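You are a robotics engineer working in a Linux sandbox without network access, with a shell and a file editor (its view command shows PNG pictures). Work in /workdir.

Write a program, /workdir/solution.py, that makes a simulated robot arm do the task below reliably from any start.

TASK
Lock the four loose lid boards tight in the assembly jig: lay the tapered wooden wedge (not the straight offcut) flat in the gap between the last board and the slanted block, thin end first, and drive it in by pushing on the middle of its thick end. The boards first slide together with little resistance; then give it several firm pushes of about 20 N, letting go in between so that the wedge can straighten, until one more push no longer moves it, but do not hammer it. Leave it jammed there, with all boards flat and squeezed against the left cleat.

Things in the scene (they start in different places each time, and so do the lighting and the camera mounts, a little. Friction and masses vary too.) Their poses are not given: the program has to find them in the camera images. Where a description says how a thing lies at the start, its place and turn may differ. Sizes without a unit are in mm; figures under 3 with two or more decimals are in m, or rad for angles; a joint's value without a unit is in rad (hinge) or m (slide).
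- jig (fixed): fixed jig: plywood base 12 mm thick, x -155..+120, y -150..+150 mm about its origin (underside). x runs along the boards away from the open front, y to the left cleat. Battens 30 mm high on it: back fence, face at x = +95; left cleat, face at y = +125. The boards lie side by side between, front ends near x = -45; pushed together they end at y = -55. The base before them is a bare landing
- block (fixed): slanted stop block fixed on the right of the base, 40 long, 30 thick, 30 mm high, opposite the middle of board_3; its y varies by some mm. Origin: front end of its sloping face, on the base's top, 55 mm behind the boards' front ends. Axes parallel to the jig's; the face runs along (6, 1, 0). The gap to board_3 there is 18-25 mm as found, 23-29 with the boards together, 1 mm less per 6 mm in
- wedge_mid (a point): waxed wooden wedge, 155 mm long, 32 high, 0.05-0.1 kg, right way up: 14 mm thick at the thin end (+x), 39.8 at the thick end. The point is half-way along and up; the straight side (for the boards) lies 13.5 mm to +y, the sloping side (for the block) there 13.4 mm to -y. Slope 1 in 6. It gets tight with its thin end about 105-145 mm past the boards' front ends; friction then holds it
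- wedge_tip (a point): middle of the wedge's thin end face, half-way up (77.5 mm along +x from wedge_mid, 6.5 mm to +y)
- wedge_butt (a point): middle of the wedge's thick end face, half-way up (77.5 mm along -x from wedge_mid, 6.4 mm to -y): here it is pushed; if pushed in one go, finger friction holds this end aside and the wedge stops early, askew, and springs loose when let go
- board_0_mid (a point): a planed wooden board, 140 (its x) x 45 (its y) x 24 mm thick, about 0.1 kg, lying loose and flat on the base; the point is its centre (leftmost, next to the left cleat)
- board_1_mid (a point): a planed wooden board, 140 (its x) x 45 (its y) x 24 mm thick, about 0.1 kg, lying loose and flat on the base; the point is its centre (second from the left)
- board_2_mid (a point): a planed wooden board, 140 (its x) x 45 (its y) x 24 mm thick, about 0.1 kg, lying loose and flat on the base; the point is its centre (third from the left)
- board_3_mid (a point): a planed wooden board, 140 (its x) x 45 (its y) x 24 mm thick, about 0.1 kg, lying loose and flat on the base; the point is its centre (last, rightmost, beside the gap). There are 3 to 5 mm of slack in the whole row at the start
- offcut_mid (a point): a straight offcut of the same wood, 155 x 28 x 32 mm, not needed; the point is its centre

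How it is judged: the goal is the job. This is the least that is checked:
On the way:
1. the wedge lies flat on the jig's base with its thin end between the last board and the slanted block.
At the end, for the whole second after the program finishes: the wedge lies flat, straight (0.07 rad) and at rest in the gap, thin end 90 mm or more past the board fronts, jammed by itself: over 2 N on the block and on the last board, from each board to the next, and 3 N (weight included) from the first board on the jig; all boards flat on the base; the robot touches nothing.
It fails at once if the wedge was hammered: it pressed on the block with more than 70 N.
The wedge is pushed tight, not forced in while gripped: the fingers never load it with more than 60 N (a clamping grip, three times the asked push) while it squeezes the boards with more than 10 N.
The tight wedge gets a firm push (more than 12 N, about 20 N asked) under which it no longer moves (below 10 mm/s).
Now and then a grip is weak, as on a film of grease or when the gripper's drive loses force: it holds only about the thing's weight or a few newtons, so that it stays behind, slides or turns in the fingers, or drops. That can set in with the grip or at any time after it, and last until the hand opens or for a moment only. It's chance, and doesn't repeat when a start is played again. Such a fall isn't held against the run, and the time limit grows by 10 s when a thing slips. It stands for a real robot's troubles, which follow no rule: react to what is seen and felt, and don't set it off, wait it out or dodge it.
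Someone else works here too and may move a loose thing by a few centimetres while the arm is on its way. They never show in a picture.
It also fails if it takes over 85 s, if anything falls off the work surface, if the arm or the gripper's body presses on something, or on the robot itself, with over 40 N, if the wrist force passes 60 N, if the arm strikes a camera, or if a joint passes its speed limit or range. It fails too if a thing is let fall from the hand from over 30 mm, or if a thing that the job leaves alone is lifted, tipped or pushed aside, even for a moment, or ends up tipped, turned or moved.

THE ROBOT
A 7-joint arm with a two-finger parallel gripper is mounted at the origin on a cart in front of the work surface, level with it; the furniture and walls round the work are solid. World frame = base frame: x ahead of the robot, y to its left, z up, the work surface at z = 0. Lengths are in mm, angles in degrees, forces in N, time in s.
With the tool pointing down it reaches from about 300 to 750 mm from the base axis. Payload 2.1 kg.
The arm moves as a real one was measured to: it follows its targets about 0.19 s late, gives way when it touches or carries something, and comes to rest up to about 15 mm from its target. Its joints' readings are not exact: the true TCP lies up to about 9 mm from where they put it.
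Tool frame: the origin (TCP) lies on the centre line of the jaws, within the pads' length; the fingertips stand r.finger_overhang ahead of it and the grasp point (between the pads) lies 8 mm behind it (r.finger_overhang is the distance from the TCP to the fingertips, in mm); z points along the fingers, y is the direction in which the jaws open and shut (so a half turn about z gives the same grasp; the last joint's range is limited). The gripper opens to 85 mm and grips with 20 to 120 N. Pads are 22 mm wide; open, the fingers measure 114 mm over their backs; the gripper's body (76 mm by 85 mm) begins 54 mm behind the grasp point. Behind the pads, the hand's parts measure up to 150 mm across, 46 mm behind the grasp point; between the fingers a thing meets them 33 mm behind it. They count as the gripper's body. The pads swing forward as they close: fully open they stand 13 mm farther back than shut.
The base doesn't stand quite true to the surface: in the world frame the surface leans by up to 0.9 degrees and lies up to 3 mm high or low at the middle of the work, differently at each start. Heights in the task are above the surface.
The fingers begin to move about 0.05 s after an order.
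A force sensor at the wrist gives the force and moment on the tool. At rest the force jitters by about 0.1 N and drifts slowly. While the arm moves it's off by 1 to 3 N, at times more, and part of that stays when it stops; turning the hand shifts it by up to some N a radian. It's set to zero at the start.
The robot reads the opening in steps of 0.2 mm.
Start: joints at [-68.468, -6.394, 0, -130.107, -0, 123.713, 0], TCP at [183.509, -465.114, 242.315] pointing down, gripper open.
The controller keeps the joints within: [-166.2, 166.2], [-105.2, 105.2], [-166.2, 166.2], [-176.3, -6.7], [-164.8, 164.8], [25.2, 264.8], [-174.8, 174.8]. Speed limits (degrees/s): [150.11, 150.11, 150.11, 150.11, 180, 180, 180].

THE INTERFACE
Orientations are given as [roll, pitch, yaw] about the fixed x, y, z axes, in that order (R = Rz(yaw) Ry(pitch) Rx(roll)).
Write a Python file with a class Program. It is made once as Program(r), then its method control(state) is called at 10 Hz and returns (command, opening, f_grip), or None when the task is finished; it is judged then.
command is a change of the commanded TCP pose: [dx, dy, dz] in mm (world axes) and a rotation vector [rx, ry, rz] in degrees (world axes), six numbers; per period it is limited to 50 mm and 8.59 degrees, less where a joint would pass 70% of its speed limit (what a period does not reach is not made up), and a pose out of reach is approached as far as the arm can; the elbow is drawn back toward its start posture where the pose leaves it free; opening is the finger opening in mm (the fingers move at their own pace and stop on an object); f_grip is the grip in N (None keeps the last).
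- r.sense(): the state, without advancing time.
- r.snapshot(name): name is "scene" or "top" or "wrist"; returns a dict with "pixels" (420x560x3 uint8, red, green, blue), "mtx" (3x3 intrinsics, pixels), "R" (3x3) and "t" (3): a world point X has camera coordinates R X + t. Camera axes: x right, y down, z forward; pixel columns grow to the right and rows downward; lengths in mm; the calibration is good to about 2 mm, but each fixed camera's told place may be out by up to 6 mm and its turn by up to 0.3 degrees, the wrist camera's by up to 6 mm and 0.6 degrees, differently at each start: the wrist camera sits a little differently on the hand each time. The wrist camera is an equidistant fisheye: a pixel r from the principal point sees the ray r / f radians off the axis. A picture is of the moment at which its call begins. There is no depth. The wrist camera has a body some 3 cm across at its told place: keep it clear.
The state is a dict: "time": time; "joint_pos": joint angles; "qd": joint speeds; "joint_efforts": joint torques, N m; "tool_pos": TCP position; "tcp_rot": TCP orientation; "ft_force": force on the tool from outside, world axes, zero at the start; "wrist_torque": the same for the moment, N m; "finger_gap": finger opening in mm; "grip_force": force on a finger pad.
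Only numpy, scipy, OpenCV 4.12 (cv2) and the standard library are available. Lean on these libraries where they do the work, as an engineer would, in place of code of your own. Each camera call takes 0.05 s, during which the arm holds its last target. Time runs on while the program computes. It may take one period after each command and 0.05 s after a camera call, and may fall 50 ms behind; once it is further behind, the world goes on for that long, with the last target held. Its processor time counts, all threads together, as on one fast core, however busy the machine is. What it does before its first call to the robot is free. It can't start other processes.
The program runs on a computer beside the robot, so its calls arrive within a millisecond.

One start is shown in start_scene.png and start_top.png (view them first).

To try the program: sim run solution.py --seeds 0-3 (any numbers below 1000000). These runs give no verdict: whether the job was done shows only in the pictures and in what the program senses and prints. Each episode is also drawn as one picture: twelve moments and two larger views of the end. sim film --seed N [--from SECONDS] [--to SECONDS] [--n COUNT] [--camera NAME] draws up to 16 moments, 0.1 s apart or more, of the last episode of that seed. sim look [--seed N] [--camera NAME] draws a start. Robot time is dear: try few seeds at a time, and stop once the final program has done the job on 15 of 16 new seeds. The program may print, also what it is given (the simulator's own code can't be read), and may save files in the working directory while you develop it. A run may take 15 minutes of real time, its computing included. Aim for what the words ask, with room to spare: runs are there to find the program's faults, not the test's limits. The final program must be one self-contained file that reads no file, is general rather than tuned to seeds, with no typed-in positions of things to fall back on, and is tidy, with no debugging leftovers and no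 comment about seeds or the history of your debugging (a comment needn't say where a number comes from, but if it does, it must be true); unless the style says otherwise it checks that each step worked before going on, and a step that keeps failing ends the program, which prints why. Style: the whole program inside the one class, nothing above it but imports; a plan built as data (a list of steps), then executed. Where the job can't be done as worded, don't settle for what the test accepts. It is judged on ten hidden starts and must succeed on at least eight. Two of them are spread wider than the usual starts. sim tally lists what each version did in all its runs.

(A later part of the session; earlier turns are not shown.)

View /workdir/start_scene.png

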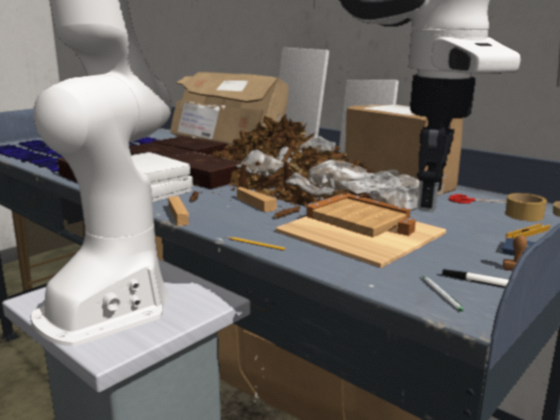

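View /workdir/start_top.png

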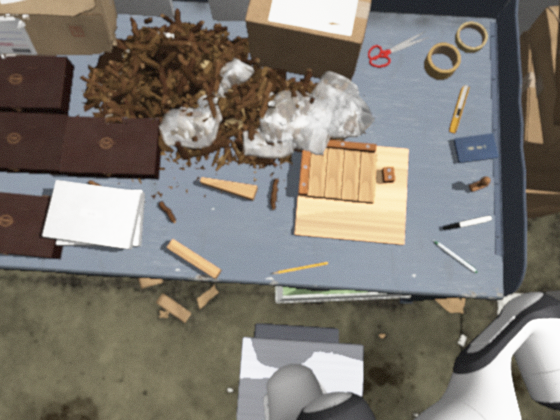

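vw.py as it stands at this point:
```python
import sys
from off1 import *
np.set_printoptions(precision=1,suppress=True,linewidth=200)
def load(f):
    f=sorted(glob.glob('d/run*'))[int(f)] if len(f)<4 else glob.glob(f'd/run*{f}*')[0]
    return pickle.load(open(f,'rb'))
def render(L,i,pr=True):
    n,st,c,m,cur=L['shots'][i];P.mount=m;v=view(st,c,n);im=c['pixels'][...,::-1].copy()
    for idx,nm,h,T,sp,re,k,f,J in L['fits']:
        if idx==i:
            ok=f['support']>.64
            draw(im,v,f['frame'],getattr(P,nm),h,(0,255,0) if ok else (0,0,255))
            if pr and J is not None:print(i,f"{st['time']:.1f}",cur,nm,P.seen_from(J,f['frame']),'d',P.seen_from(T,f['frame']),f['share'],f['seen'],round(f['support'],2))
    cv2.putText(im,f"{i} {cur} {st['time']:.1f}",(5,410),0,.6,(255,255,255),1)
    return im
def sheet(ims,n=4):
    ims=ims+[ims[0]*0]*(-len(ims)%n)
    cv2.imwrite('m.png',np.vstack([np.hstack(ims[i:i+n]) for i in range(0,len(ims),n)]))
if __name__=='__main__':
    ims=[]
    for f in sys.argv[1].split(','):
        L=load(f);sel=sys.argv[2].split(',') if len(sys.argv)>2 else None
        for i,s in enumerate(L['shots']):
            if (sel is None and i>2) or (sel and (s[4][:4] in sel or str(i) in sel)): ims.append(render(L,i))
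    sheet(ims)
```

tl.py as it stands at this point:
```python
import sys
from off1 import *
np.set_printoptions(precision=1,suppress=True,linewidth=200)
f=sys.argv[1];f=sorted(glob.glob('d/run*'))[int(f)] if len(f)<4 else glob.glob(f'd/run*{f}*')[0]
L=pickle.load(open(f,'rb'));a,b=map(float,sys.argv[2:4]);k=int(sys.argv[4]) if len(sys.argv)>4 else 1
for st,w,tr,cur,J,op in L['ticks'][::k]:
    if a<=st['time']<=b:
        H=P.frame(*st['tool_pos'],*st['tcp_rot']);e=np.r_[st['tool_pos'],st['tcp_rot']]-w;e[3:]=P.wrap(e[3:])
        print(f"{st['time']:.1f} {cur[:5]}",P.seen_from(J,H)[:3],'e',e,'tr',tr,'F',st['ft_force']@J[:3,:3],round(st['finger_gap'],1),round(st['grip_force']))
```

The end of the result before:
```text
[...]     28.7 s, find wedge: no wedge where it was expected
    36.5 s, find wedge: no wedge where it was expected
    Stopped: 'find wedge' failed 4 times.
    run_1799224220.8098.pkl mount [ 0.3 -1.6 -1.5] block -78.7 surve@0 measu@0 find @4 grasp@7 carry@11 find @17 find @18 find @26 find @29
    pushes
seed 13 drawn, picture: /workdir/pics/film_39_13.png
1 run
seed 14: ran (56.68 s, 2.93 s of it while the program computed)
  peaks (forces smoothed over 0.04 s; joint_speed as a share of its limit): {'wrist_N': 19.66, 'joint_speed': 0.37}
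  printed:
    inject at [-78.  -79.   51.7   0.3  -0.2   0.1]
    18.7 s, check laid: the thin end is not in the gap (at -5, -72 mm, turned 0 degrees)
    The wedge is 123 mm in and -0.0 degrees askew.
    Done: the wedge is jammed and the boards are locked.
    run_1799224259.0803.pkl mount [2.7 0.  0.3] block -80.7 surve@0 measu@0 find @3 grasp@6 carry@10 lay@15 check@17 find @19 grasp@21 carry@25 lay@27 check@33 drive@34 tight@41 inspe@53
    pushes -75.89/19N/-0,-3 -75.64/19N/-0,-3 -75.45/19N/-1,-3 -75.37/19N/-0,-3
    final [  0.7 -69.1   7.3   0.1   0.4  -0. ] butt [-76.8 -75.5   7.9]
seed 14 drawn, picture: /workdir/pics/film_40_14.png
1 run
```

```bash
cd /workdir; python3 vw.py 220.8098 find,carr; cp m.png m2.png;  python3 vw.py 259.0803 chec,insp,find
```

View /workdir/m2.png

View /workdir/m.png

```text
4 7.3 find wedge WEDGE [-162.   327.1    3.1    0.2    0.4  178.5] d [1.1 1.5 0.3 0.5 0.  1.1] [1. 1. 1. 1.] [22.  6. 22.  2.] 1.0
4 7.3 find wedge WEDGE [-301.2  382.3    0.4    0.4    0.1  -85.4] d [ 0.8 -4.6 -1.6 -0.1 -0.1  1.3] [0.5 0.  0.1 0.5] [19.  0. 20.  2.] 0.32
4 7.3 find wedge WEDGE [-295.6  361.6    4.4    0.6    1.5  -83.8] d [-0.8 -0.2  2.5  0.1  1.4  2.9] [0.4 0.  0.  0.5] [22.  4. 22.  2.] 0.18
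4 7.3 find wedge WEDGE [ -83.8  532.5    9.3    1.2    3.4 -122.6] d [9.  1.8 5.  0.9 3.  0. ] [0.4 0.2 0.3 0. ] [22.  4. 21.  2.] 0.33
4 7.3 find wedge WEDGE [ 13.  264.1   5.7   0.5  -0.3 -63.4] d [-1.2  5.6  1.7 -0.  -0.3  2.3] [0.  0.  0.9 0. ] [ 0.  5. 10.  0.] 0.6
7 12.2 carry WEDGE [-156.2  329.9   55.8   -0.1    1.8  177.8] d [-0.1  0.  -0.1  0.   0.2  0. ] [1. 1. 1. 0.] [8. 6. 8. 0.] 1.0
8 16.1 carry WEDGE [-137.1  214.5   55.1    0.1   -0.5   -2.1] d [-1.7  0.3 -0.5 -0.  -0.4 -0.6] [0.  0.2 0.1 0. ] [8. 6. 8. 0.] 0.09
9 18.2 find wedge WEDGE [-126.8  202.     1.2   -0.2    1.    17.8] d [-0.2 -0.2 -1.5 -0.3  1.5  2.5] [1.  0.7 0.1 0.5] [22.  6. 22.  2.] 0.56
9 18.2 find wedge WEDGE [-133.8   82.1  -19.3    1.     5.4  -98.8] d [ -1.5   5.6 -21.4   0.6   5.1  -0.2] [0.2 0.2 1.  0. ] [22.  6. 22.  2.] 0.52
9 18.2 find wedge WEDGE [-72.2 145.9   0.5  -0.2   1.   -0.8] d [ 3.7  0.8 -2.3 -0.5  1.4 -1.1] [0.2 1.  0.2 1. ] [22.  6. 18.  2.] 0.33
9 18.2 find wedge WEDGE [ 10.6 221.7   0.3  -1.2   2.1 114.8] d [-3.3 -4.8 -3.4 -0.7  2.1 -2.5] [0.5 0.4 1.  0.5] [22.  5. 18.  2.] 0.66
9 18.2 find wedge WEDGE [-74.8  75.6  12.4   0.2  -3.2 -97. ] d [ 4.5  0.3  9.9 -0.2 -3.4 -1.3] [0.9 0.7 0.4 0. ] [22.  6. 22.  2.] 0.62
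11 25.9 find wedge WEDGE [-110.6  209.8   23.2   -0.7   -1.7 -160.1] d [-7.5 -5.3 20.4 -0.6 -2.2  1.6] [1.  0.3 0.2 0. ] [21.  6. 22.  0.] 0.55
11 25.9 find wedge WEDGE [-90.2 211.2   5.7   0.7  -3.4  12.1] d [-1.7 -2.5  2.7  0.6 -2.9 -0.2] [0.3 0.2 0.9 0.5] [22.  6. 22.  2.] 0.54
11 25.9 find wedge WEDGE [-55.8 160.3   8.6   0.2  -0.3  -0.8] d [-0.1  4.4  5.6 -0.   0.2 -1.1] [0.1 0.8 0.3 0.5] [22.  6. 22.  2.] 0.29
11 25.9 find wedge WEDGE [-45.2 168.8  21.2  -0.7  -1.8 171.8] d [  3.8 -11.9  18.1  -0.4  -2.2   0.5] [0.2 0.7 0.2 0. ] [22.  6. 22.  2.] 0.25
11 25.9 find wedge WEDGE [-23.8 153.5   0.7   0.3  -8.   -3.2] d [-3.5  0.4 -2.5  0.1 -7.5 -0.4] [0.1 0.7 0.5 0.5] [22.  6. 22.  2.] 0.37
12 28.7 find wedge WEDGE [-127.9  202.1    0.4   -0.1   -0.1   17.8] d [-0.2 -0.6 -2.2 -0.2  0.4 -0.5] [1.  0.8 0.2 1. ] [22.  6. 22.  2.] 0.63
12 28.7 find wedge WEDGE [-130.3   86.    17.     0.4    0.7  -99.5] d [-1.3  0.8 14.8 -0.   0.4 -0.9] [0.1 0.2 1.  0. ] [22.  6. 22.  2.] 0.48
12 28.7 find wedge WEDGE [-62.9  81.6  14.6   0.2  -4.2 -92. ] d [ 2.2 -1.9 12.  -0.3 -4.5 -2.3] [0.6 0.  0.3 0. ] [22.  6. 22.  2.] 0.37
12 28.7 find wedge WEDGE [-70.  149.5   3.7  -0.2   3.3   0.2] d [-2.8  0.9  0.9 -0.4  3.7 -0.1] [0.2 1.  0.1 1. ] [22.  6. 22.  2.] 0.29
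12 28.7 find wedge WEDGE [-44.4 142.6  -1.3  -0.2   2.2 165.6] d [-1.1  4.8 -4.3  0.1  1.8 -2.7] [0.2 0.2 0.3 1. ] [22.  6. 22.  2.] 0.25
14 36.5 find wedge WEDGE [-117.1  204.1   14.5   -0.3    1.2 -159.2] d [ 0.5 -1.9 11.8 -0.3  0.7  2.5] [1.  0.2 0.4 0. ] [21.  6. 22.  0.] 0.63
14 36.5 find wedge WEDGE [-85.8 211.7   3.8   0.2  -2.3  11.8] d [ 0.2 -2.6  0.8  0.1 -1.8 -0.5] [0.4 0.2 0.8 0. ] [22.  6. 22.  2.] 0.52
14 36.5 find wedge WEDGE [-58.7 157.    3.9   0.1  -1.1  -0.5] d [-3.1  1.2  1.  -0.1 -0.7 -0.8] [0.1 0.8 0.4 0. ] [22.  6. 22.  2.] 0.33
14 36.5 find wedge WEDGE [-26.6 145.2 -11.7  -0.6  -4.   -7. ] d [ -6.   -8.  -14.8  -0.9  -3.6  -4.3] [0.2 0.5 0.6 0.5] [22.  6. 22.  2.] 0.42
14 36.5 find wedge WEDGE [-116.6  102.    14.4    0.9    3.9 -101.6] d [-10.3   1.5  12.1   0.5   3.6  -3. ] [0.2 0.2 1.  0. ] [22.  6. 22.  2.] 0.54
4 6.3 find wedge WEDGE [-67.5 553.7  12.6   1.5  -0.6  -8.7] d [ 2.  -0.2 -2.8 -0.  -1.1 -0.1] [1. 1. 1. 1.] [22.  6. 22.  2.] 1.0
4 6.3 find wedge WEDGE [ -74.9  446.    17.4   -2.3   -9.1 -159.8] d [  0.4 -13.    4.9  -0.7  -9.5   4.5] [1.  0.  0.3 0.5] [21.  2. 22.  2.] 0.62
4 6.3 find wedge WEDGE [-66.5 421.9  21.3   2.2  -5.3  20.3] d [-1.3  2.1  9.6  0.6 -4.9  5. ] [0.1 0.8 1.  0. ] [22.  6. 21.  0.] 0.59
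4 6.3 find wedge WEDGE [  23.6  556.3   15.7   -0.8    3.1 -177.6] d [ 0.3  1.3  0.6  0.8  3.3 -1. ] [0.6 0.7 0.3 1. ] [22.  6. 22.  2.] 0.52
4 6.3 find wedge WEDGE [ 16.7 457.2  13.6   1.5   2.4  15.9] d [ 2.2 -1.4  1.2 -0.1  2.6  0.4] [0.2 0.3 0.9 1. ] [17.  6. 11.  2.] 0.47
11 18.7 check laid BASE [-0.1 -2.1 -0.  -0.   0.  -0.1] d [-0.1 -2.1 -0.  -0.   0.  -0.1] [1.  0.8 1.  1. ] [ 8. 30. 20.  1.] 0.92
11 18.7 check laid WEDGE [-75.4 -81.9  45.4  -0.    1.3   0.3] d [ 3.1  2.2 -3.5 -0.   1.2  0.5] [0.9 1.  0.2 0.5] [22.  6. 22.  2.] 0.6
11 18.7 check laid WEDGE [-82.9 -80.9   4.9   1.9   1.1   0. ] d [-2.  -0.7  7.3  0.4  0.9 -0.3] [1.  1.  1.  0.5] [22.  6. 22.  2.] 0.98
11 18.7 check laid WEDGE [-138.5   10.6    1.     0.1   -1.7   89.6] d [-0.4  1.4  0.7 -0.1 -0.1 -0.7] [1.  1.  0.  0.5] [22.  6. 22.  2.] 0.58
11 18.7 check laid WEDGE [ -71.  -129.1    7.3    2.5  -12.5   -5.3] d [  4.5   2.7  11.1   0.9 -12.8   3.7] [0.1 0.7 1.  0. ] [22.  6. 20.  1.] 0.55
11 18.7 check laid WEDGE [ -75.1 -106.5    1.4    1.6   -1.2    2.5] d [ 1.3  1.5  4.6 -0.  -1.3 -6.8] [0.4 0.8 0.  1. ] [22.  6. 22.  2.] 0.31
11 18.7 check laid WEDGE [-138.3   31.6    2.7    0.2   -1.6   89.6] d [ 0.5  0.6  1.8 -0.   0.  -0.7] [1.  0.  0.  0.5] [22.  6. 22.  2.] 0.44
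12 20.5 find wedge WEDGE [-80.9 -80.5   8.3   1.5  -2.8   0.1] d [-0.7 -1.3 10.7 -0.1 -3.  -0.1] [1. 1. 1. 1.] [22.  6. 22.  2.] 0.98
12 20.5 find wedge WEDGE [ -74.8 -129.1   17.4    2.     1.6   -9.9] d [ 0.   3.7 21.2  0.5  1.1 -1.2] [0.1 0.2 1.  0. ] [22.  6. 22.  2.] 0.48
12 20.5 find wedge WEDGE [-141.8   15.5  -19.4    0.1    2.7   90.1] d [  2.7   2.8 -19.9  -0.1   4.3  -0.2] [1.  1.  0.  0.5] [22.  6. 22.  2.] 0.58
12 20.5 find wedge WEDGE [   1.2 -136.8  -11.8   -0.4   -1.4  179.5] d [-8.7  5.6 -7.6  1.2 -1.2 -0.8] [1.  0.5 0.4 0. ] [22.  6. 22.  2.] 0.65
12 20.5 find wedge WEDGE [ -77.5 -109.1    5.3   -0.3    0.4    9.6] d [ 0.1 -2.1  8.5 -1.9  0.4  0.3] [1.  0.2 0.2 1. ] [22.  6. 22.  2.] 0.58
21 34.5 check laid BASE [-0.2 -4.1  0.1 -0.   0.  -0.2] d [-0.2 -4.1  0.1 -0.   0.  -0.2] [1. 1. 1. 1.] [ 8. 30. 20.  6.] 1.0
21 34.5 check laid WEDGE [-51.7 -76.9  10.2   0.   -1.9   0. ] d [ 0.  -0.3 -1.2  0.1 -2.   0.1] [1.  1.  0.8 1. ] [22.  6. 22.  2.] 0.92
22 55.3 inspect BASE [ 0.1 -4.4 -0.   0.   0.  -0.2] d [ 0.1 -4.4 -0.   0.   0.  -0.2] [1. 1. 1. 1.] [ 8.  5. 20.  5.] 1.0
22 55.3 inspect WEDGE [  0.5 -73.5   7.3   0.1   0.4  -0.2] d [-0.3 -0.6 -4.7  0.1  0.4 -0. ] [1.  1.  1.  0.5] [22.  6. 22.  2.] 0.96
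```

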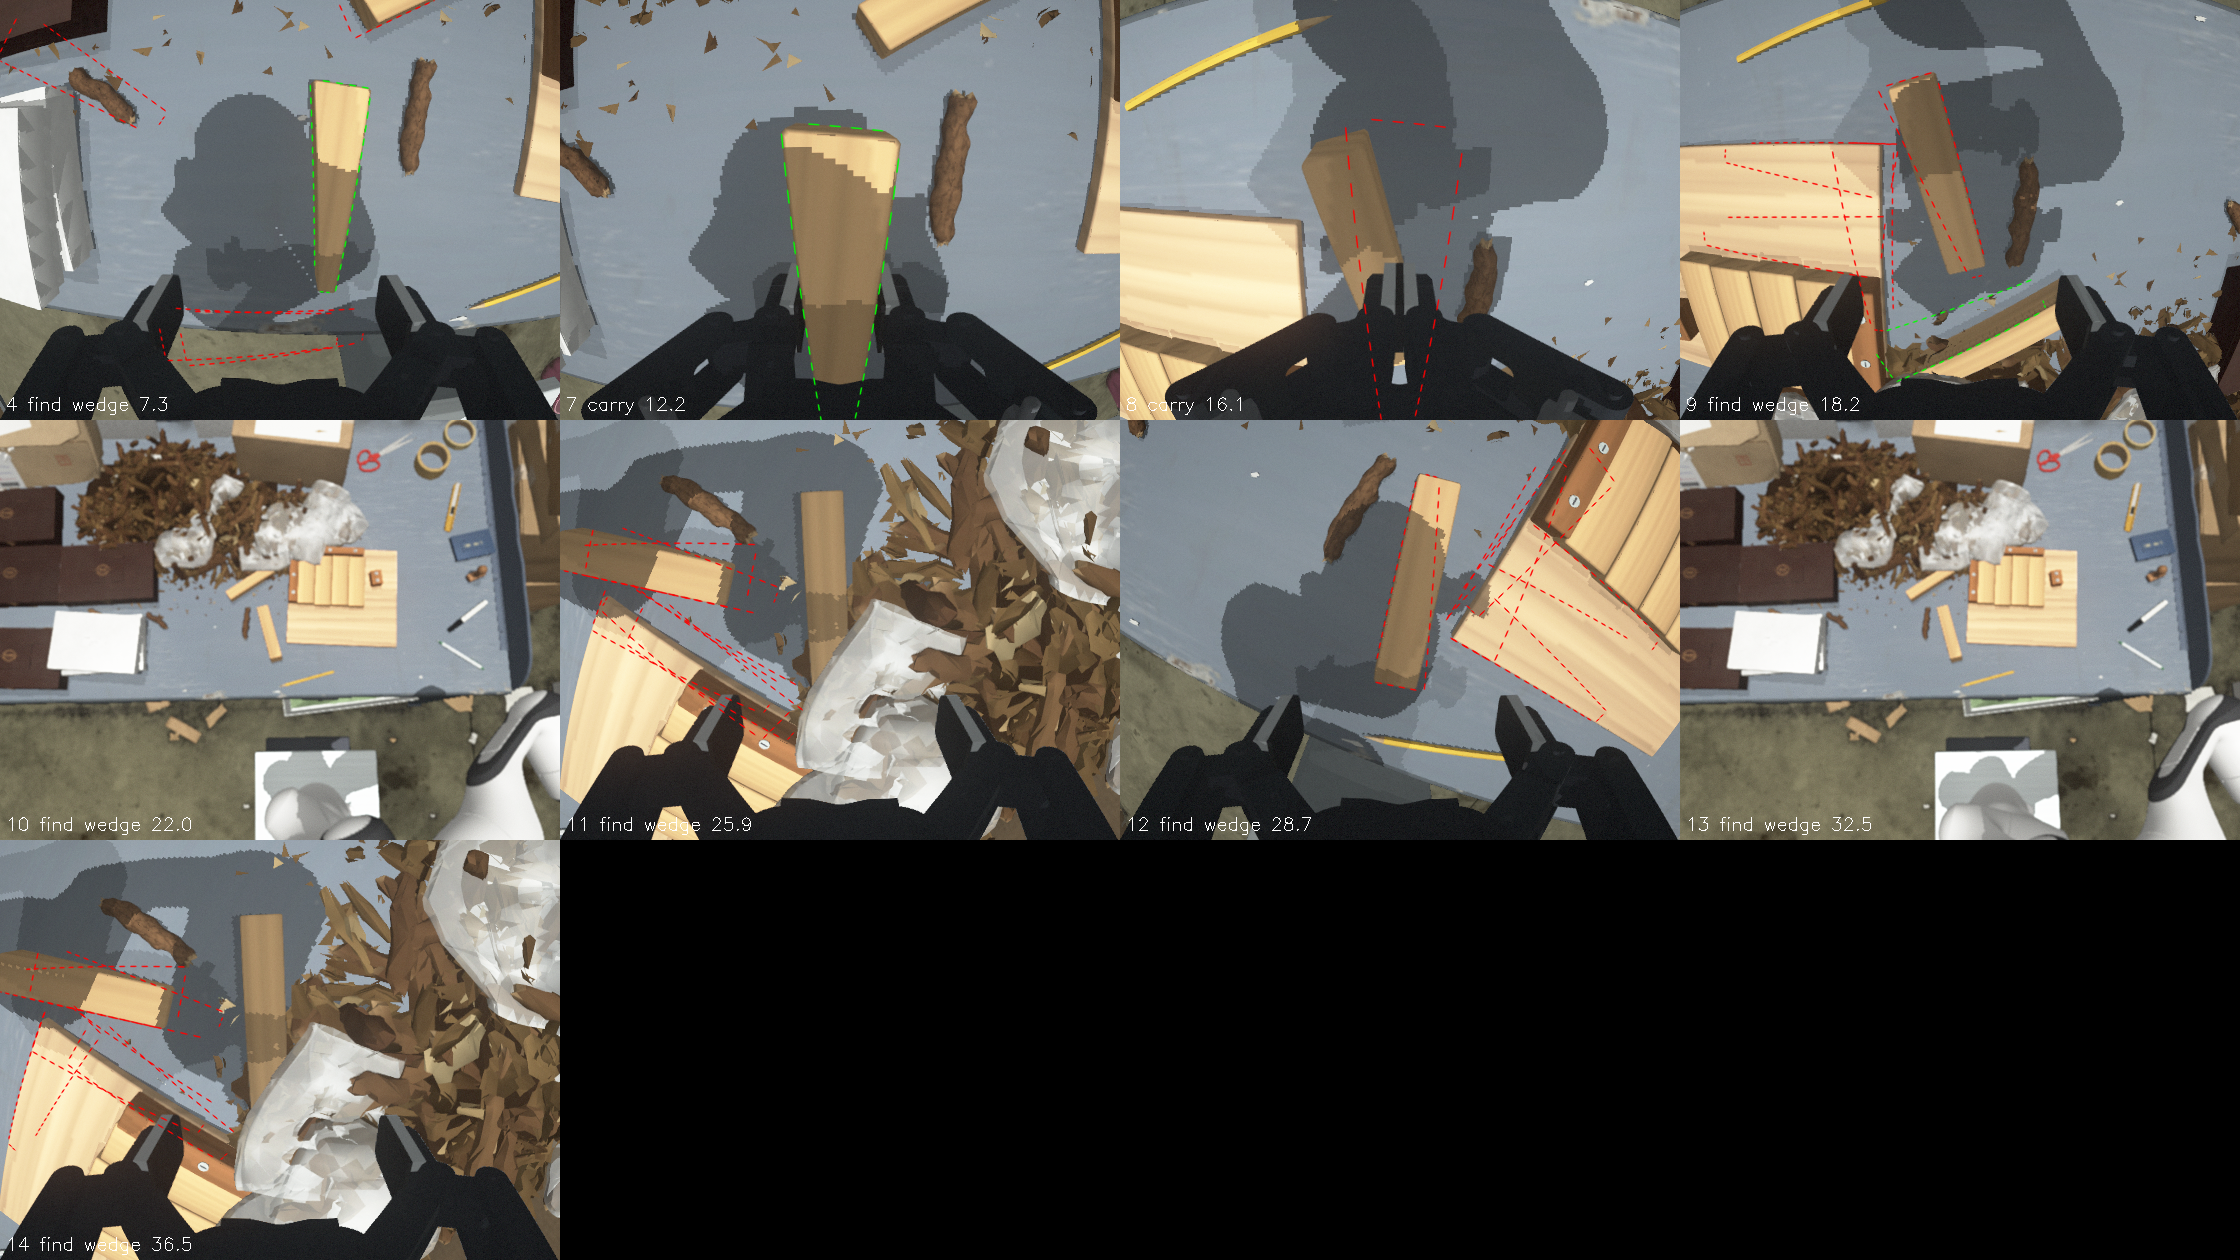

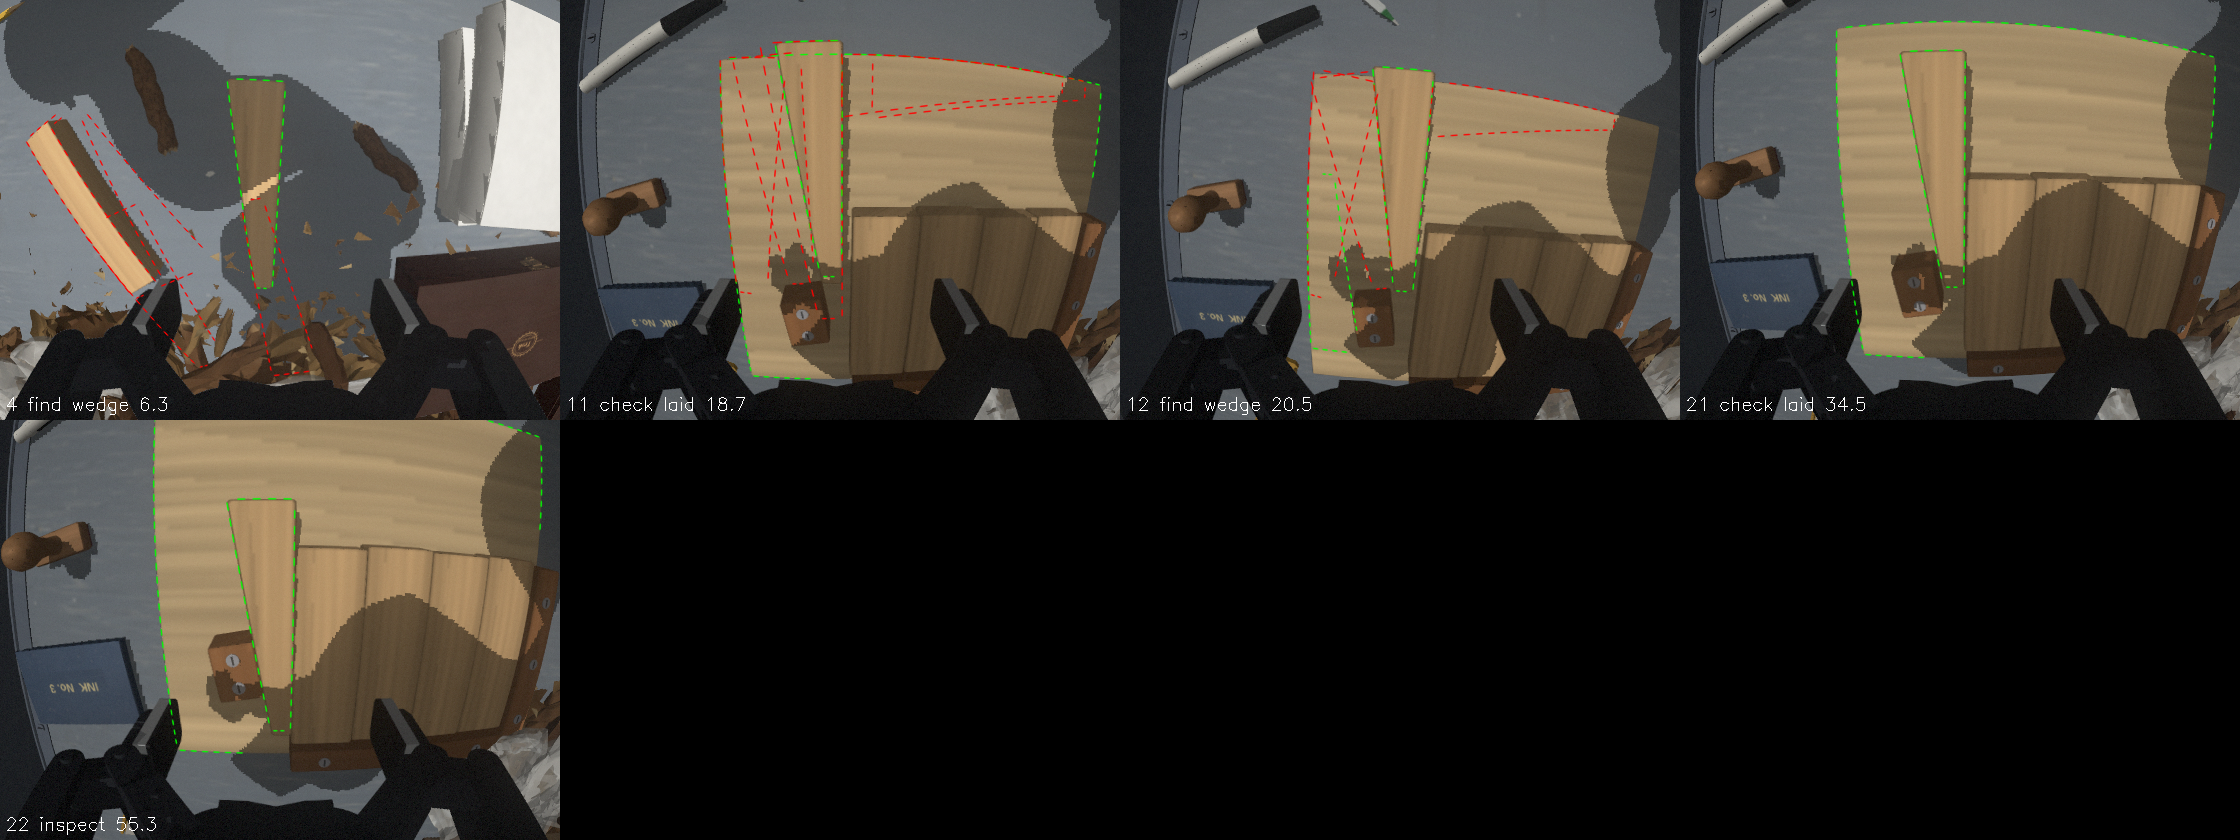

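```bash
cd /workdir; cat > st.py <<'E'
from vw import *
for f in sorted(glob.glob('d/run*'))[int(sys.argv[1]):]:
    L=pickle.load(open(f,'rb'));T=L['ticks'];q=np.array([t[0]['joint_pos'] for t in T])
    g=[x for x in L['fits'] if x[1]=='WEDGE' and L['shots'][x[0]][4]=='grasp']
    W=g[0][7]['frame'];t0=L['shots'][g[0][0]][1]['time']
    p=np.array([P.seen_from(W,P.frame(*t[0]['tool_pos'],*t[0]['tcp_rot'])) for t in T if t[3]=='grasp' and t0<t[0]['time']<t0+3 and t[5]>0])
    lo=p[p[:,2]<42];ey=lo[:,1]+1-(lo[:,0]+13)/12
    lay=[(P.seen_from(t[4],P.frame(*t[0]['tool_pos'],*t[0]['tcp_rot'])),t[0]['ft_force']) for t in T if t[3]=='lay']
    car=[t[0]['tool_pos'][2] for t in T if t[3]=='carry' and np.linalg.norm(t[0]['tool_pos'][:2]-W[:2,3])>30 and np.linalg.norm(t[0]['tool_pos'][:2]-W[:2,3])<200]
    print(f[-12:],'q7',np.abs(q[:,6]).max().round(),'q4',q[:,3].min().round(),'ey',ey.min().round(1),ey.max().round(1),'end',p[-1,[0,1,2,5]],'zmin',p[:,2].min().round(1),'carry clr',(min(car)-W[2,3]-p[-1,2]).round(1),'gsup',[round(float(x[7]['support']),2) for x in g],'gap',[round(t[0]['finger_gap'],1) for t in T if t[3]=='carry'][0])
E
python3 st.py 1; python3 vw.py 931.75,931.69 find,gras,carr >/dev/null
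```

View /workdir/m.png

```text
23821.20.pkl q7 109.0 q4 -156.0 ey -3.0 -1.5 end [-13.2  -2.5  25.4   4.8] zmin 25.4 carry clr 40.7 gsup [0.91, 0.96, 0.83] gap 29.8
23821.24.pkl q7 169.0 q4 -145.0 ey 1.0 1.3 end [-12.9  -0.   24.9   6.9] zmin 24.9 carry clr 42.2 gsup [1.0, 1.0, 1.0] gap 29.8
23821.28.pkl q7 88.0 q4 -158.0 ey 1.1 2.5 end [-11.7   0.2  24.8   4.5] zmin 24.8 carry clr 39.8 gsup [1.0, 1.0, 1.0] gap 29.4
23931.52.pkl q7 131.0 q4 -157.0 ey 0.1 0.7 end [-14.2  -0.4  25.6   4.8] zmin 25.6 carry clr 75.4 gsup [1.0, 1.0] gap 29.8
23931.69.pkl q7 58.0 q4 -157.0 ey 0.0 0.7 end [-16.3  -0.6  24.3   4.8] zmin 24.3 carry clr 39.6 gsup [1.0, 1.0] gap 29.8
23931.75.pkl q7 160.0 q4 -157.0 ey -0.9 -0.4 end [-14.6  -1.6  24.2   5.2] zmin 24.2 carry clr 44.2 gsup [0.73, 0.29] gap 30.0
23966.60.pkl q7 144.0 q4 -157.0 ey -2.0 -1.6 end [-15.7  -2.8  24.8   4.7] zmin 24.8 carry clr 40.8 gsup [1.0, 1.0] gap 30.2
23966.61.pkl q7 120.0 q4 -160.0 ey -0.7 1.0 end [-13.   -1.7  25.    4.7] zmin 25.0 carry clr 42.8 gsup [1.0, 1.0] gap 29.2
23968.99.pkl q7 164.0 q4 -155.0 ey -0.0 0.6 end [-15.1  -0.6  24.6   2.4] zmin 24.6 carry clr 42.1 gsup [1.0, 1.0] gap 30.2
23969.54.pkl q7 145.0 q4 -163.0 ey -0.4 0.1 end [-16.   -1.2  24.8   4.8] zmin 24.8 carry clr 42.5 gsup [1.0, 1.0] gap 30.2
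134.4528.pkl q7 131.0 q4 -159.0 ey -0.4 0.6 end [-13.8  -0.5  26.1   4.8] zmin 26.1 carry clr 40.1 gsup [1.0, 1.0, 1.0, 1.0] gap 29.6
179.9010.pkl q7 58.0 q4 -162.0 ey -0.4 1.0 end [-13.6  -0.1  24.9   4.5] zmin 24.9 carry clr -8.8 gsup [1.0, 1.0, 1.0, 1.0] gap 29.6
220.8098.pkl q7 168.0 q4 -152.0 ey 1.9 2.0 end [-11.2   1.2  27.1   4.7] zmin 27.1 carry clr 40.1 gsup [1.0, 1.0] gap 29.0
259.0803.pkl q7 56.0 q4 -145.0 ey -1.8 -0.7 end [-14.9  -1.9  25.3   4.7] zmin 25.3 carry clr 39.7 gsup [1.0, 1.0, 1.0, 1.0] gap 29.6
```

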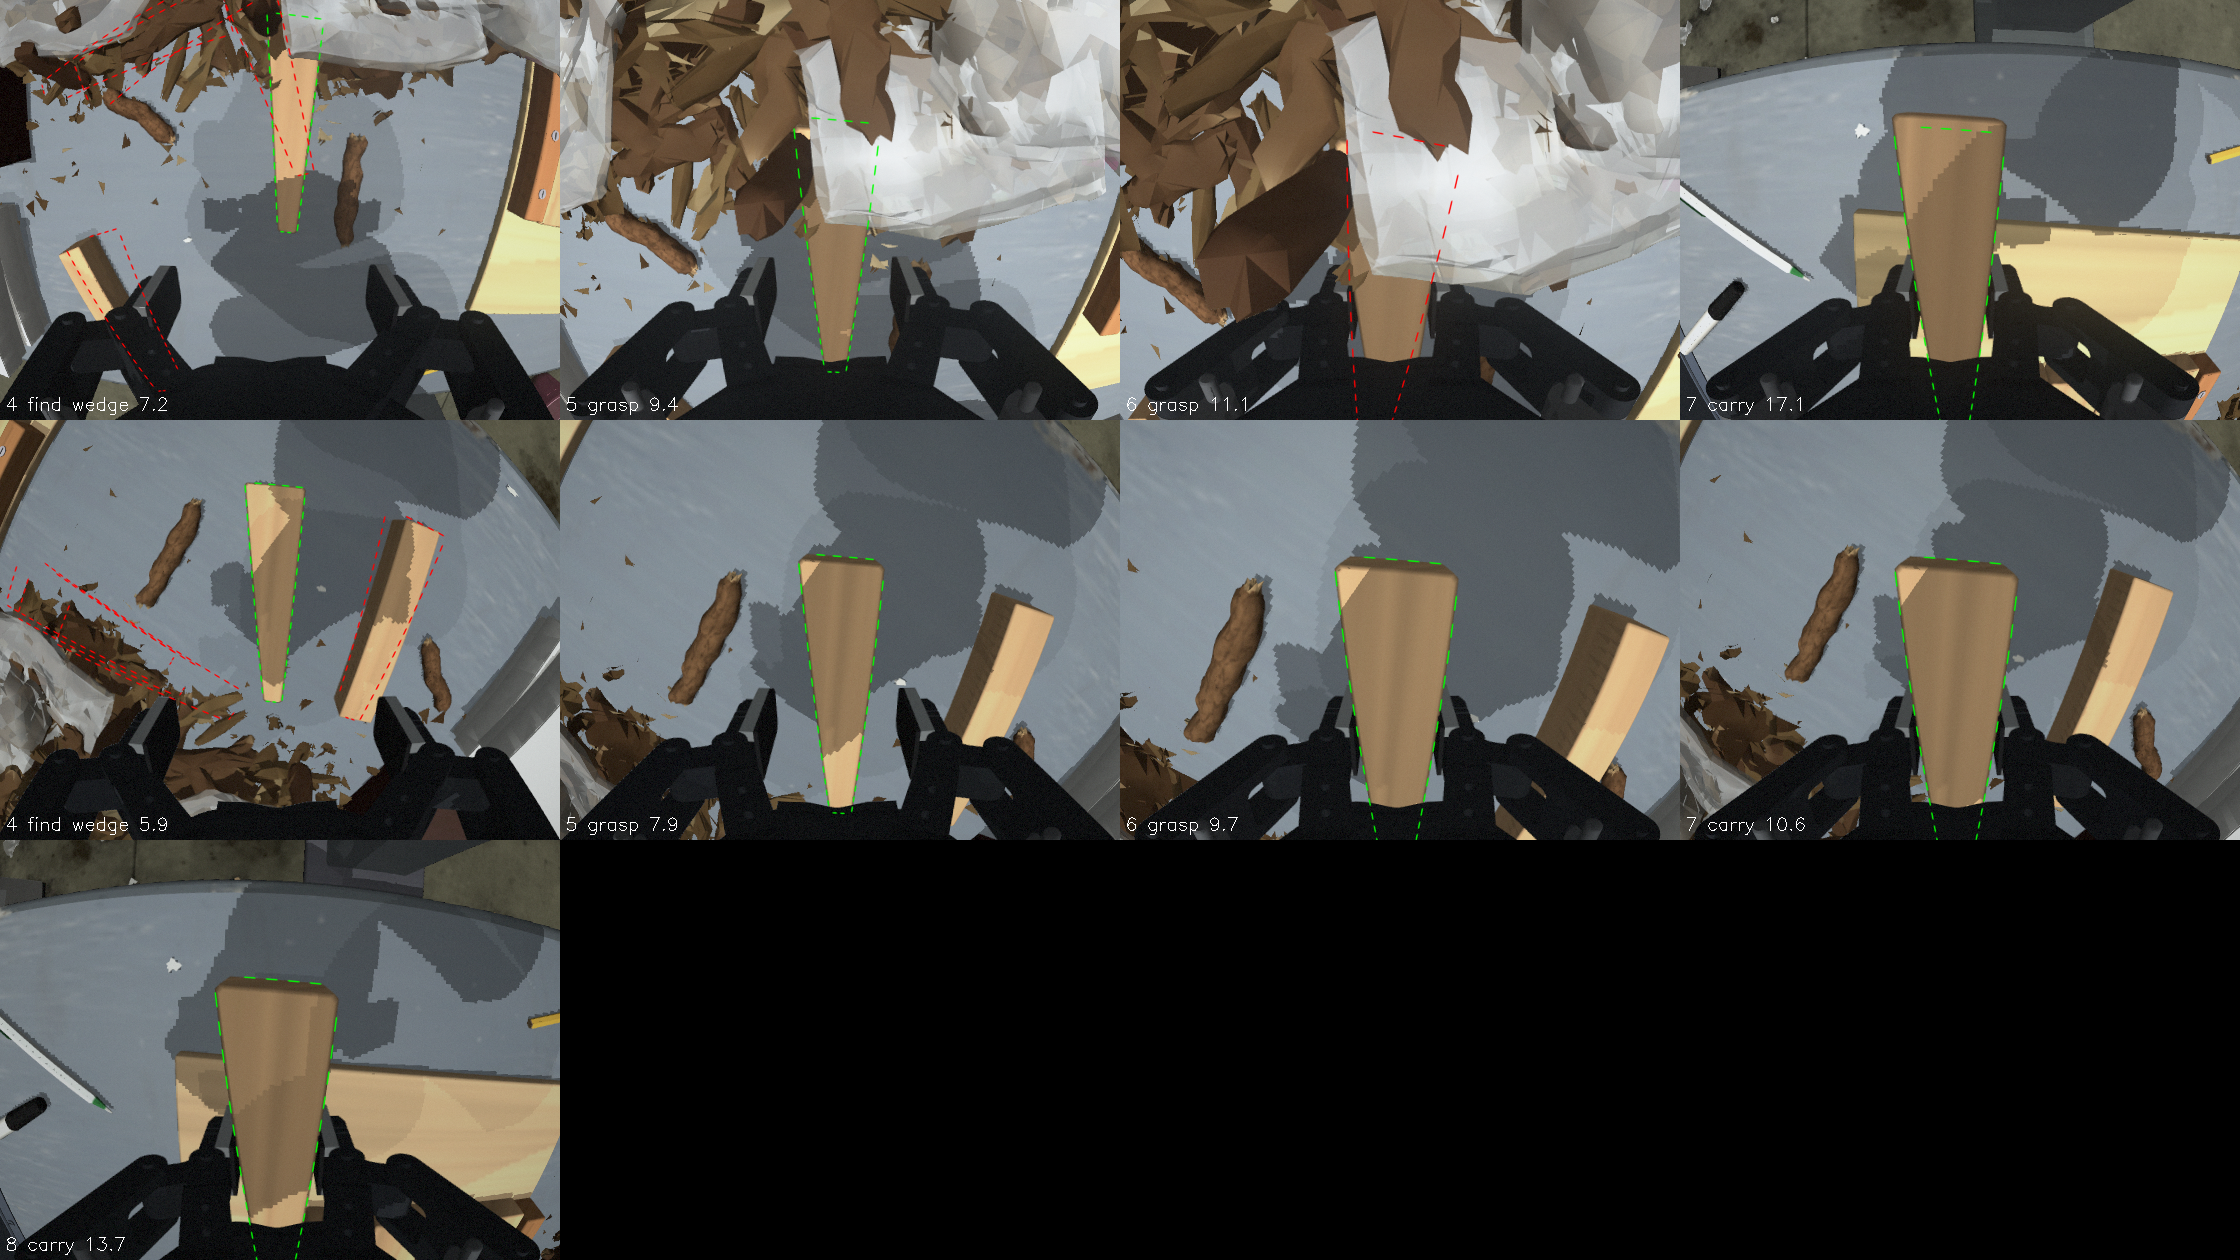

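```bash
cd /workdir; python3 tl.py 931.69 7.5 11.5; cat > off8.py <<'E'
from vw import *
np.set_printoptions(precision=2)
for f in sorted(glob.glob('d/run*'))[1:]:
    L=pickle.load(open(f,'rb'))
    for i,(n,st,c,m,cur) in enumerate(L['shots']):
        if n=='wrist' and cur in('find wedge','check laid'):
            P.mount=m;v=view(st,c,n);cen=P.place(v.hand,[-30,0,0])[:2]
            pl=P.plan_view(v,cen,180,36,2.5);o=[]
            for s,T in P.match(pl,P.WEDGE,range(0,360,3),.2,5):
                k=P.fit_wedge(v,T,[5,5,10,1,4,3],7);o.append((s+k.support,s,k.support,min(k.share[[0,2]]),k.seen.sum()))
            o.sort(reverse=True);print(f[-11:],i,cur[:4],*np.array(o[:3]))
E
python3 off8.py
```

```text
7.5 grasp [-51.2 375.7  87.2] e [ 0.  -2.  19.6 -0.3  0.9 -0.1] tr [-2.3  0.2  3.3 -0.  -0.4  0.4] F [-0.8 -1.1 -0.5] 54.0 0
7.6 grasp [-53.1 375.3  82.4] e [-1.9 -2.4 14.8 -0.3  0.6 -0.1] tr [-2.   0.6  2.6  0.  -0.5  0.4] F [-0.8 -0.8 -0.5] 54.0 0
7.7 grasp [-54.4 375.2  77. ] e [-3.2 -2.6  9.3 -0.3  0.5 -0. ] tr [-1.4  1.1  1.4  0.2 -0.6  0.4] F [-0.8 -0.5  0.6] 54.0 0
7.8 grasp [-55.  375.3  72.5] e [-3.7 -2.6  4.9 -0.3  0.4  0. ] tr [-0.6  2.1  0.3  0.3 -0.6  0.4] F [-0.9 -0.5 -0.2] 54.0 0
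7.9 grasp [-54.8 375.6  70.1] e [-3.5 -2.3  5.2 -0.1  0.3  0. ] tr [ 0.2  2.6 -0.2  0.3 -0.7  0.4] F [-0.9 -0.6 -0.1] 54.0 0
8.1 grasp [-54.3 376.1  68.6] e [-2.7 -2.1  9.2 -0.   0.2 -0. ] tr [ 0.8  3.  -0.4  0.3 -0.7  0.4] F [-0.9 -0.7 -0.2] 54.0 0
8.2 grasp [-54.  376.5  68. ] e [-2.1 -1.9 14.1 -0.   0.1 -0. ] tr [ 1.2  3.2 -0.6  0.3 -0.8  0.4] F [-0.7 -0.4  0.6] 54.0 0
8.3 grasp [-53.7 377.   65.8] e [-1.5 -1.6 17.4 -0.  -0.1 -0. ] tr [ 1.6  3.4 -1.   0.3 -0.7  0.4] F [-0.5 -0.4  0. ] 54.0 0
8.4 grasp [-53.7 377.5  61.4] e [-1.3 -1.3 18.5 -0.  -0.1 -0. ] tr [ 2.4  3.5 -1.5  0.3 -0.7  0.4] F [-1.2 -0.8  0.7] 54.0 0
8.5 grasp [-54.1 377.9  55.4] e [-1.5 -1.2 18.   0.  -0.1 -0. ] tr [ 2.7  3.6 -2.   0.3 -0.7  0.4] F [-1.  -0.2  0.2] 54.0 0
8.6 grasp [-54.6 378.1  48.7] e [-1.8 -1.2 16.8  0.1 -0.1 -0. ] tr [ 3.1  3.7 -2.3  0.3 -0.7  0.4] F [-0.8  0.2  0.2] 54.0 0
8.7 grasp [-55.2 378.2  42. ] e [-2.1 -1.4 15.7  0.1 -0.  -0. ] tr [ 3.5  4.4 -2.4  0.3 -0.7  0.4] F [-0.5 -0.6  0.5] 54.0 0
8.8 grasp [-55.8 378.2  35.7] e [-2.6 -1.5 12.1  0.1 -0.  -0. ] tr [ 4.   5.  -2.4  0.3 -0.7  0.4] F [-0.9 -0.5  0.5] 54.0 0
8.9 grasp [-56.2 378.4  30. ] e [-3.  -1.3  6.4  0.1  0.   0. ] tr [ 4.5  5.2 -2.4  0.2 -0.7  0.4] F [-0.7 -0.8  0.4] 54.0 0
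9.0 grasp [-56.2 379.1  25.2] e [-3.  -0.7  1.5  0.2  0.   0. ] tr [ 4.5  5.2 -2.4  0.2 -0.7  0.4] F [-0.5 -0.2 -0.2] 54.0 0
9.1 grasp [-55.9 379.9  22.2] e [-2.7  0.  -1.5  0.2  0.1  0. ] tr [ 4.5  5.2 -2.4  0.2 -0.7  0.4] F [-0.6 -0.3 -0.2] 48.0 0
9.2 grasp [-55.2 380.5  21.2] e [-2.   0.6 -2.4  0.2  0.1  0. ] tr [ 4.5  5.2 -2.4  0.2 -0.7  0.4] F [-0.8 -0.5  0.1] 33.3 0
9.3 grasp [-54.2 381.   21.7] e [-1.   1.  -1.9  0.1 -0.   0. ] tr [ 4.5  5.2 -2.4  0.2 -0.7  0.4] F [-0.6 -0.6 -0.8] 29.8 28
9.4 grasp [-54.2 380.9  21.6] e [-0.9  1.  -2.   0.1 -0.   0. ] tr [ 4.5  5.2 -2.4  0.2 -0.7  0.4] F [-0.5 -0.6 -0.8] 29.8 28
9.5 grasp [-54.2 380.8  21.4] e [-1.   0.9 -2.2  0.1 -0.   0. ] tr [ 4.5  5.2 -2.4  0.2 -0.7  0.4] F [-0.8 -0.6  0.1] 29.8 28
9.6 grasp [-54.2 380.8  21.4] e [-0.9  0.9 -2.2  0.1 -0.  -0. ] tr [ 4.5  5.2 -2.4  0.2 -0.7  0.4] F [-0.9 -0.6  0.3] 29.8 28
9.7 carry [-54.1 380.8  21.4] e [-0.8  0.8 -7.2  0.1 -0.  -0. ] tr [ 5.2  4.5 -1.4  0.2 -0.7  0.4] F [-0.9 -0.9  0.5] 29.8 28
9.8 carry [-54.  380.9  21.4] e [ -0.5   0.7 -17.1   0.1  -0.   -0. ] tr [ 5.4  3.9 -0.5  0.2 -0.7  0.4] F [-1.  -0.7 -0.1] 29.8 28
9.9 carry [-53.4 381.1  21.8] e [  0.3   0.7 -26.7   0.1  -0.1   0. ] tr [ 5.4  3.7 -0.   0.  -0.7  0.4] F [-1.2 -0.2 -0.7] 29.8 28
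10.0 carry [-51.2 381.9  23.6] e [  2.7   1.3 -34.9   0.1  -0.3   0. ] tr [ 5.1  3.5  0.9 -0.1 -0.6  0.4] F [-1.  -0.2 -1.5] 29.8 28
10.1 carry [-47.9 383.   28.7] e [  6.2   2.2 -39.8  -0.   -0.9  -0. ] tr [ 4.4  3.1  2.4 -0.1 -0.5  0.4] F [-0.6 -0.4 -1. ] 29.8 28
10.2 carry [-45.8 383.5  37.1] e [  8.4   2.7 -36.4  -0.2  -1.1  -0. ] tr [ 3.4  2.8  3.9 -0.1 -0.4  0.4] F [-0.9 -0.7 -0.7] 29.8 28
10.3 carry [-44.9 383.9  48.2] e [  9.3   3.2 -25.3  -0.3  -1.2  -0. ] tr [ 2.2  2.3  5.4 -0.1 -0.2  0.4] F [-1.1 -0.8 -1.1] 29.8 28
10.4 carry [-44.6 384.3  60. ] e [  9.7   3.7 -13.5  -0.4  -1.2  -0. ] tr [0.7 1.6 6.9 0.  0.1 0.4] F [-1.7 -0.1 -1. ] 29.8 28
10.5 carry [-44.7 384.5  69.1] e [ 9.7  4.  -4.4 -0.5 -1.1  0. ] tr [-0.8  0.7  7.9  0.1  0.4  0.4] F [-0.3  0.1 -0.5] 29.8 28
10.6 carry [-45.5 384.2  73.7] e [12.1  8.9  0.1 -0.4 -0.9  1.2] tr [-2.3 -0.1  7.9  0.3  0.6  0.4] F [-0.6 -0.8 -0.2] 29.8 28
10.8 carry [-47.4 383.1  74.6] e [16.9 18.2  0.9 -0.3 -0.5  3.5] tr [-3.5 -0.6  7.7  0.4  0.6  0.4] F [-0.9 -0.4 -0.9] 29.8 28
10.9 carry [-49.3 381.1  73.2] e [25.  31.6 -0.8  0.  -0.3  6.6] tr [-4.3 -0.9  7.7  0.4  0.7  0.4] F [-0.4  0.2 -0.5] 29.8 28
11.0 carry [-53.6 374.7  71.1] e [33.8 45.8 -3.   0.4  0.2 10.5] tr [-4.9 -1.1  7.9  0.4  0.7  0.4] F [-0.5 -0.2 -0.5] 29.8 28
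11.1 carry [-60.8 362.6  69.5] e [39.6 54.5 -4.8  0.6  1.  13. ] tr [-5.3 -1.3  8.2  0.4  0.6  0.3] F [-1.4  1.1 -0.6] 29.8 28
11.2 carry [-70.8 345.5  69. ] e [42.5 58.1 -5.4  0.6  1.7 14.3] tr [-5.8 -1.5  8.6  0.4  0.5  0.2] F [ 1.8  0.1 -0.5] 29.8 28
11.3 carry [-82.3 325.2  69.6] e [43.8 58.7 -4.8  0.4  2.  14.8] tr [-6.4 -1.8  8.9  0.4  0.3  0. ] F [-0.9 -1.2 -0.9] 29.8 28
11.4 carry [-95.3 303.5  70.7] e [40.3 52.7 -3.7  0.2  2.  13.7] tr [-7.  -1.9  9.1  0.4  0.2 -0.1] F [-0.6 -0.3 -2.3] 29.8 28
11.5 carry [-109.1  281.4   71.8] e [32.5 41.3 -2.4  0.   2.  11.3] tr [-7.5 -2.   9.2  0.4  0.  -0.3] F [-2.  -0.8  1.3] 29.8 28
3821.20.pkl 4 find [ 2.2  1.2  1.   1.  52. ] [ 1.45  0.84  0.61  0.18 41.  ] [ 1.33  0.68  0.65  0.59 52.  ]
3821.20.pkl 14 chec [ 2.08  1.08  1.    1.   52.  ] [ 1.88  0.96  0.92  0.86 52.  ] [ 1.39  0.9   0.49  0.14 49.  ]
3821.24.pkl 4 find [ 2.28  1.28  1.    1.   52.  ] [ 1.12  0.66  0.46  0.23 39.  ] [ 1.07  0.61  0.46  0.18 41.  ]
3821.24.pkl 14 chec [ 1.78  0.84  0.94  0.86 52.  ] [ 1.64  1.    0.63  0.23 52.  ] [ 1.6   0.94  0.65  0.27 52.  ]
3821.28.pkl 4 find [ 2.27  1.27  1.    1.   52.  ] [ 1.34  0.61  0.73  0.55 52.  ] [ 1.33  0.62  0.71  0.59 52.  ]
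3821.28.pkl 14 chec [ 2.04  1.08  0.96  0.91 52.  ] [ 1.86  1.    0.87  0.86 52.  ] [ 1.61  0.96  0.65  0.45 49.  ]
3931.52.pkl 4 find [ 2.31  1.31  1.    1.   52.  ] [ 0.83  0.35  0.48  0.16 46.  ] [ 0.69  0.33  0.36  0.27 28.  ]
3931.52.pkl 13 chec [ 1.93  0.97  0.96  0.91 52.  ] [ 1.77  0.88  0.88  0.82 52.  ] [ 1.6   0.95  0.65  0.23 52.  ]
3931.52.pkl 14 chec [ 1.77  0.87  0.9   0.77 52.  ] [ 1.62  0.99  0.63  0.36 52.  ] [ 1.54  0.98  0.56  0.23 52.  ]
3931.52.pkl 15 chec [ 1.84  0.88  0.96  1.   52.  ] [ 1.51  0.86  0.65  0.27 52.  ] [ 1.4   0.78  0.62  0.23 52.  ]
3931.69.pkl 4 find [ 2.27  1.27  1.    1.   52.  ] [ 1.65  1.09  0.57  0.27 46.  ] [ 1.21  0.69  0.52  0.36 50.  ]
3931.69.pkl 13 chec [ 2.    1.02  0.98  0.95 52.  ] [ 1.84  1.    0.85  0.82 52.  ] [ 1.67  0.9   0.77  0.55 52.  ]
3931.75.pkl 4 find [ 1.69  0.8   0.88  0.86 52.  ] [ 1.58  0.65  0.92  0.95 52.  ] [ 1.11  0.52  0.59  0.47 44.  ]
3931.75.pkl 12 chec [ 2.07  1.11  0.96  1.   52.  ] [ 1.46  0.85  0.62  0.14 52.  ] [ 1.44  0.86  0.58  0.09 52.  ]
3966.60.pkl 4 find [ 2.24  1.24  1.    1.   52.  ] [ 1.64  0.89  0.75  0.5  52.  ] [ 1.32  0.7   0.62  0.59 52.  ]
3966.60.pkl 13 chec [ 2.02  1.04  0.98  0.95 52.  ] [ 1.59  0.96  0.63  0.23 52.  ] [ 1.53  0.9   0.63  0.23 52.  ]
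3966.61.pkl 4 find [ 2.27  1.27  1.    1.   52.  ] [ 1.2   0.83  0.37  0.27 46.  ] [ 1.17  0.9   0.27  0.09 52.  ]
3966.61.pkl 13 chec [ 2.01  1.05  0.96  0.95 52.  ] [ 1.63  0.96  0.67  0.32 52.  ] [ 1.58  0.94  0.63  0.18 52.  ]
3968.99.pkl 4 find [ 2.33  1.33  1.    1.   52.  ] [ 1.4   0.78  0.62  0.45 52.  ] [ 1.28  0.95  0.33  0.09 52.  ]
3968.99.pkl 13 chec [ 2.01  1.07  0.94  0.91 52.  ] [ 1.88  0.99  0.88  0.91 52.  ] [ 1.53  0.98  0.56  0.27 52.  ]
3969.54.pkl 4 find [ 2.22  1.22  1.    1.   52.  ] [ 1.23  0.51  0.71  0.5  52.  ] [ 1.1   0.71  0.4   0.33 48.  ]
3969.54.pkl 13 chec [ 2.    1.07  0.92  0.82 52.  ] [ 1.9   1.    0.9   0.91 52.  ] [ 1.52  0.94  0.58  0.09 52.  ]
34.4528.pkl 4 find [ 2.33  1.33  1.    1.   51.  ] [ 1.03  0.53  0.5   0.21 44.  ] [ 0.95  0.39  0.56  0.11 45.  ]
34.4528.pkl 8 find [ 2.33  1.33  1.    1.   52.  ] [ 0.84  0.38  0.47  0.11 45.  ] [ 0.77  0.32  0.45  0.32 38.  ]
34.4528.pkl 17 chec [ 1.86  0.95  0.9   0.77 52.  ] [ 1.8   0.9   0.9   0.91 52.  ] [ 1.57  0.89  0.67  0.32 52.  ]
79.9010.pkl 4 find [ 2.26  1.26  1.    1.   52.  ] [ 1.48  1.    0.48  0.05 52.  ] [ 1.38  0.72  0.65  0.55 52.  ]
79.9010.pkl 9 find [ 2.29  1.29  1.    1.   52.  ] [ 1.41  0.89  0.52  0.32 52.  ] [ 1.16  0.72  0.44  0.14 52.  ]
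79.9010.pkl 18 chec [ 2.07  1.11  0.96  1.   52.  ] [ 1.53  0.93  0.6   0.09 52.  ] [ 1.42  0.9   0.52  0.05 52.  ]
20.8098.pkl 4 find [ 2.37  1.37  1.    1.   52.  ] [ 0.74  0.42  0.32  0.1  41.  ] [ 0.64  0.38  0.25  0.05 51.  ]
20.8098.pkl 9 find [ 1.55  0.87  0.68  0.5  47.  ] [ 1.55  0.97  0.58  0.18 52.  ] [ 1.42  0.92  0.5   0.18 52.  ]
20.8098.pkl 11 find [ 1.36  0.86  0.5   0.09 50.  ] [ 1.29  0.81  0.48  0.27 52.  ] [ 1.21  0.83  0.38  0.18 52.  ]
20.8098.pkl 12 find [ 1.75  1.1   0.65  0.27 52.  ] [ 1.4   0.92  0.48  0.09 52.  ] [ 1.32  0.88  0.44  0.18 52.  ]
20.8098.pkl 14 find [ 1.5   0.87  0.63  0.36 49.  ] [ 1.33  0.82  0.52  0.36 52.  ] [ 1.3   0.72  0.58  0.27 52.  ]
59.0803.pkl 4 find [ 2.3  1.3  1.   1.  52. ] [ 1.49  0.89  0.59  0.18 49.  ] [ 1.46  0.88  0.58  0.32 50.  ]
59.0803.pkl 11 chec [ 2.13  1.15  0.98  1.   52.  ] [ 1.46  0.88  0.58  0.05 52.  ] [ 1.42  0.87  0.55  0.14 49.  ]
59.0803.pkl 12 find [ 2.11  1.13  0.98  0.95 52.  ] [ 1.47  0.89  0.58  0.05 52.  ] [ 1.45  0.93  0.52  0.18 52.  ]
59.0803.pkl 21 chec [ 2.09  1.09  1.    1.   52.  ] [ 1.92  0.99  0.92  0.91 52.  ] [ 1.45  0.89  0.56  0.05 52.  ]
```

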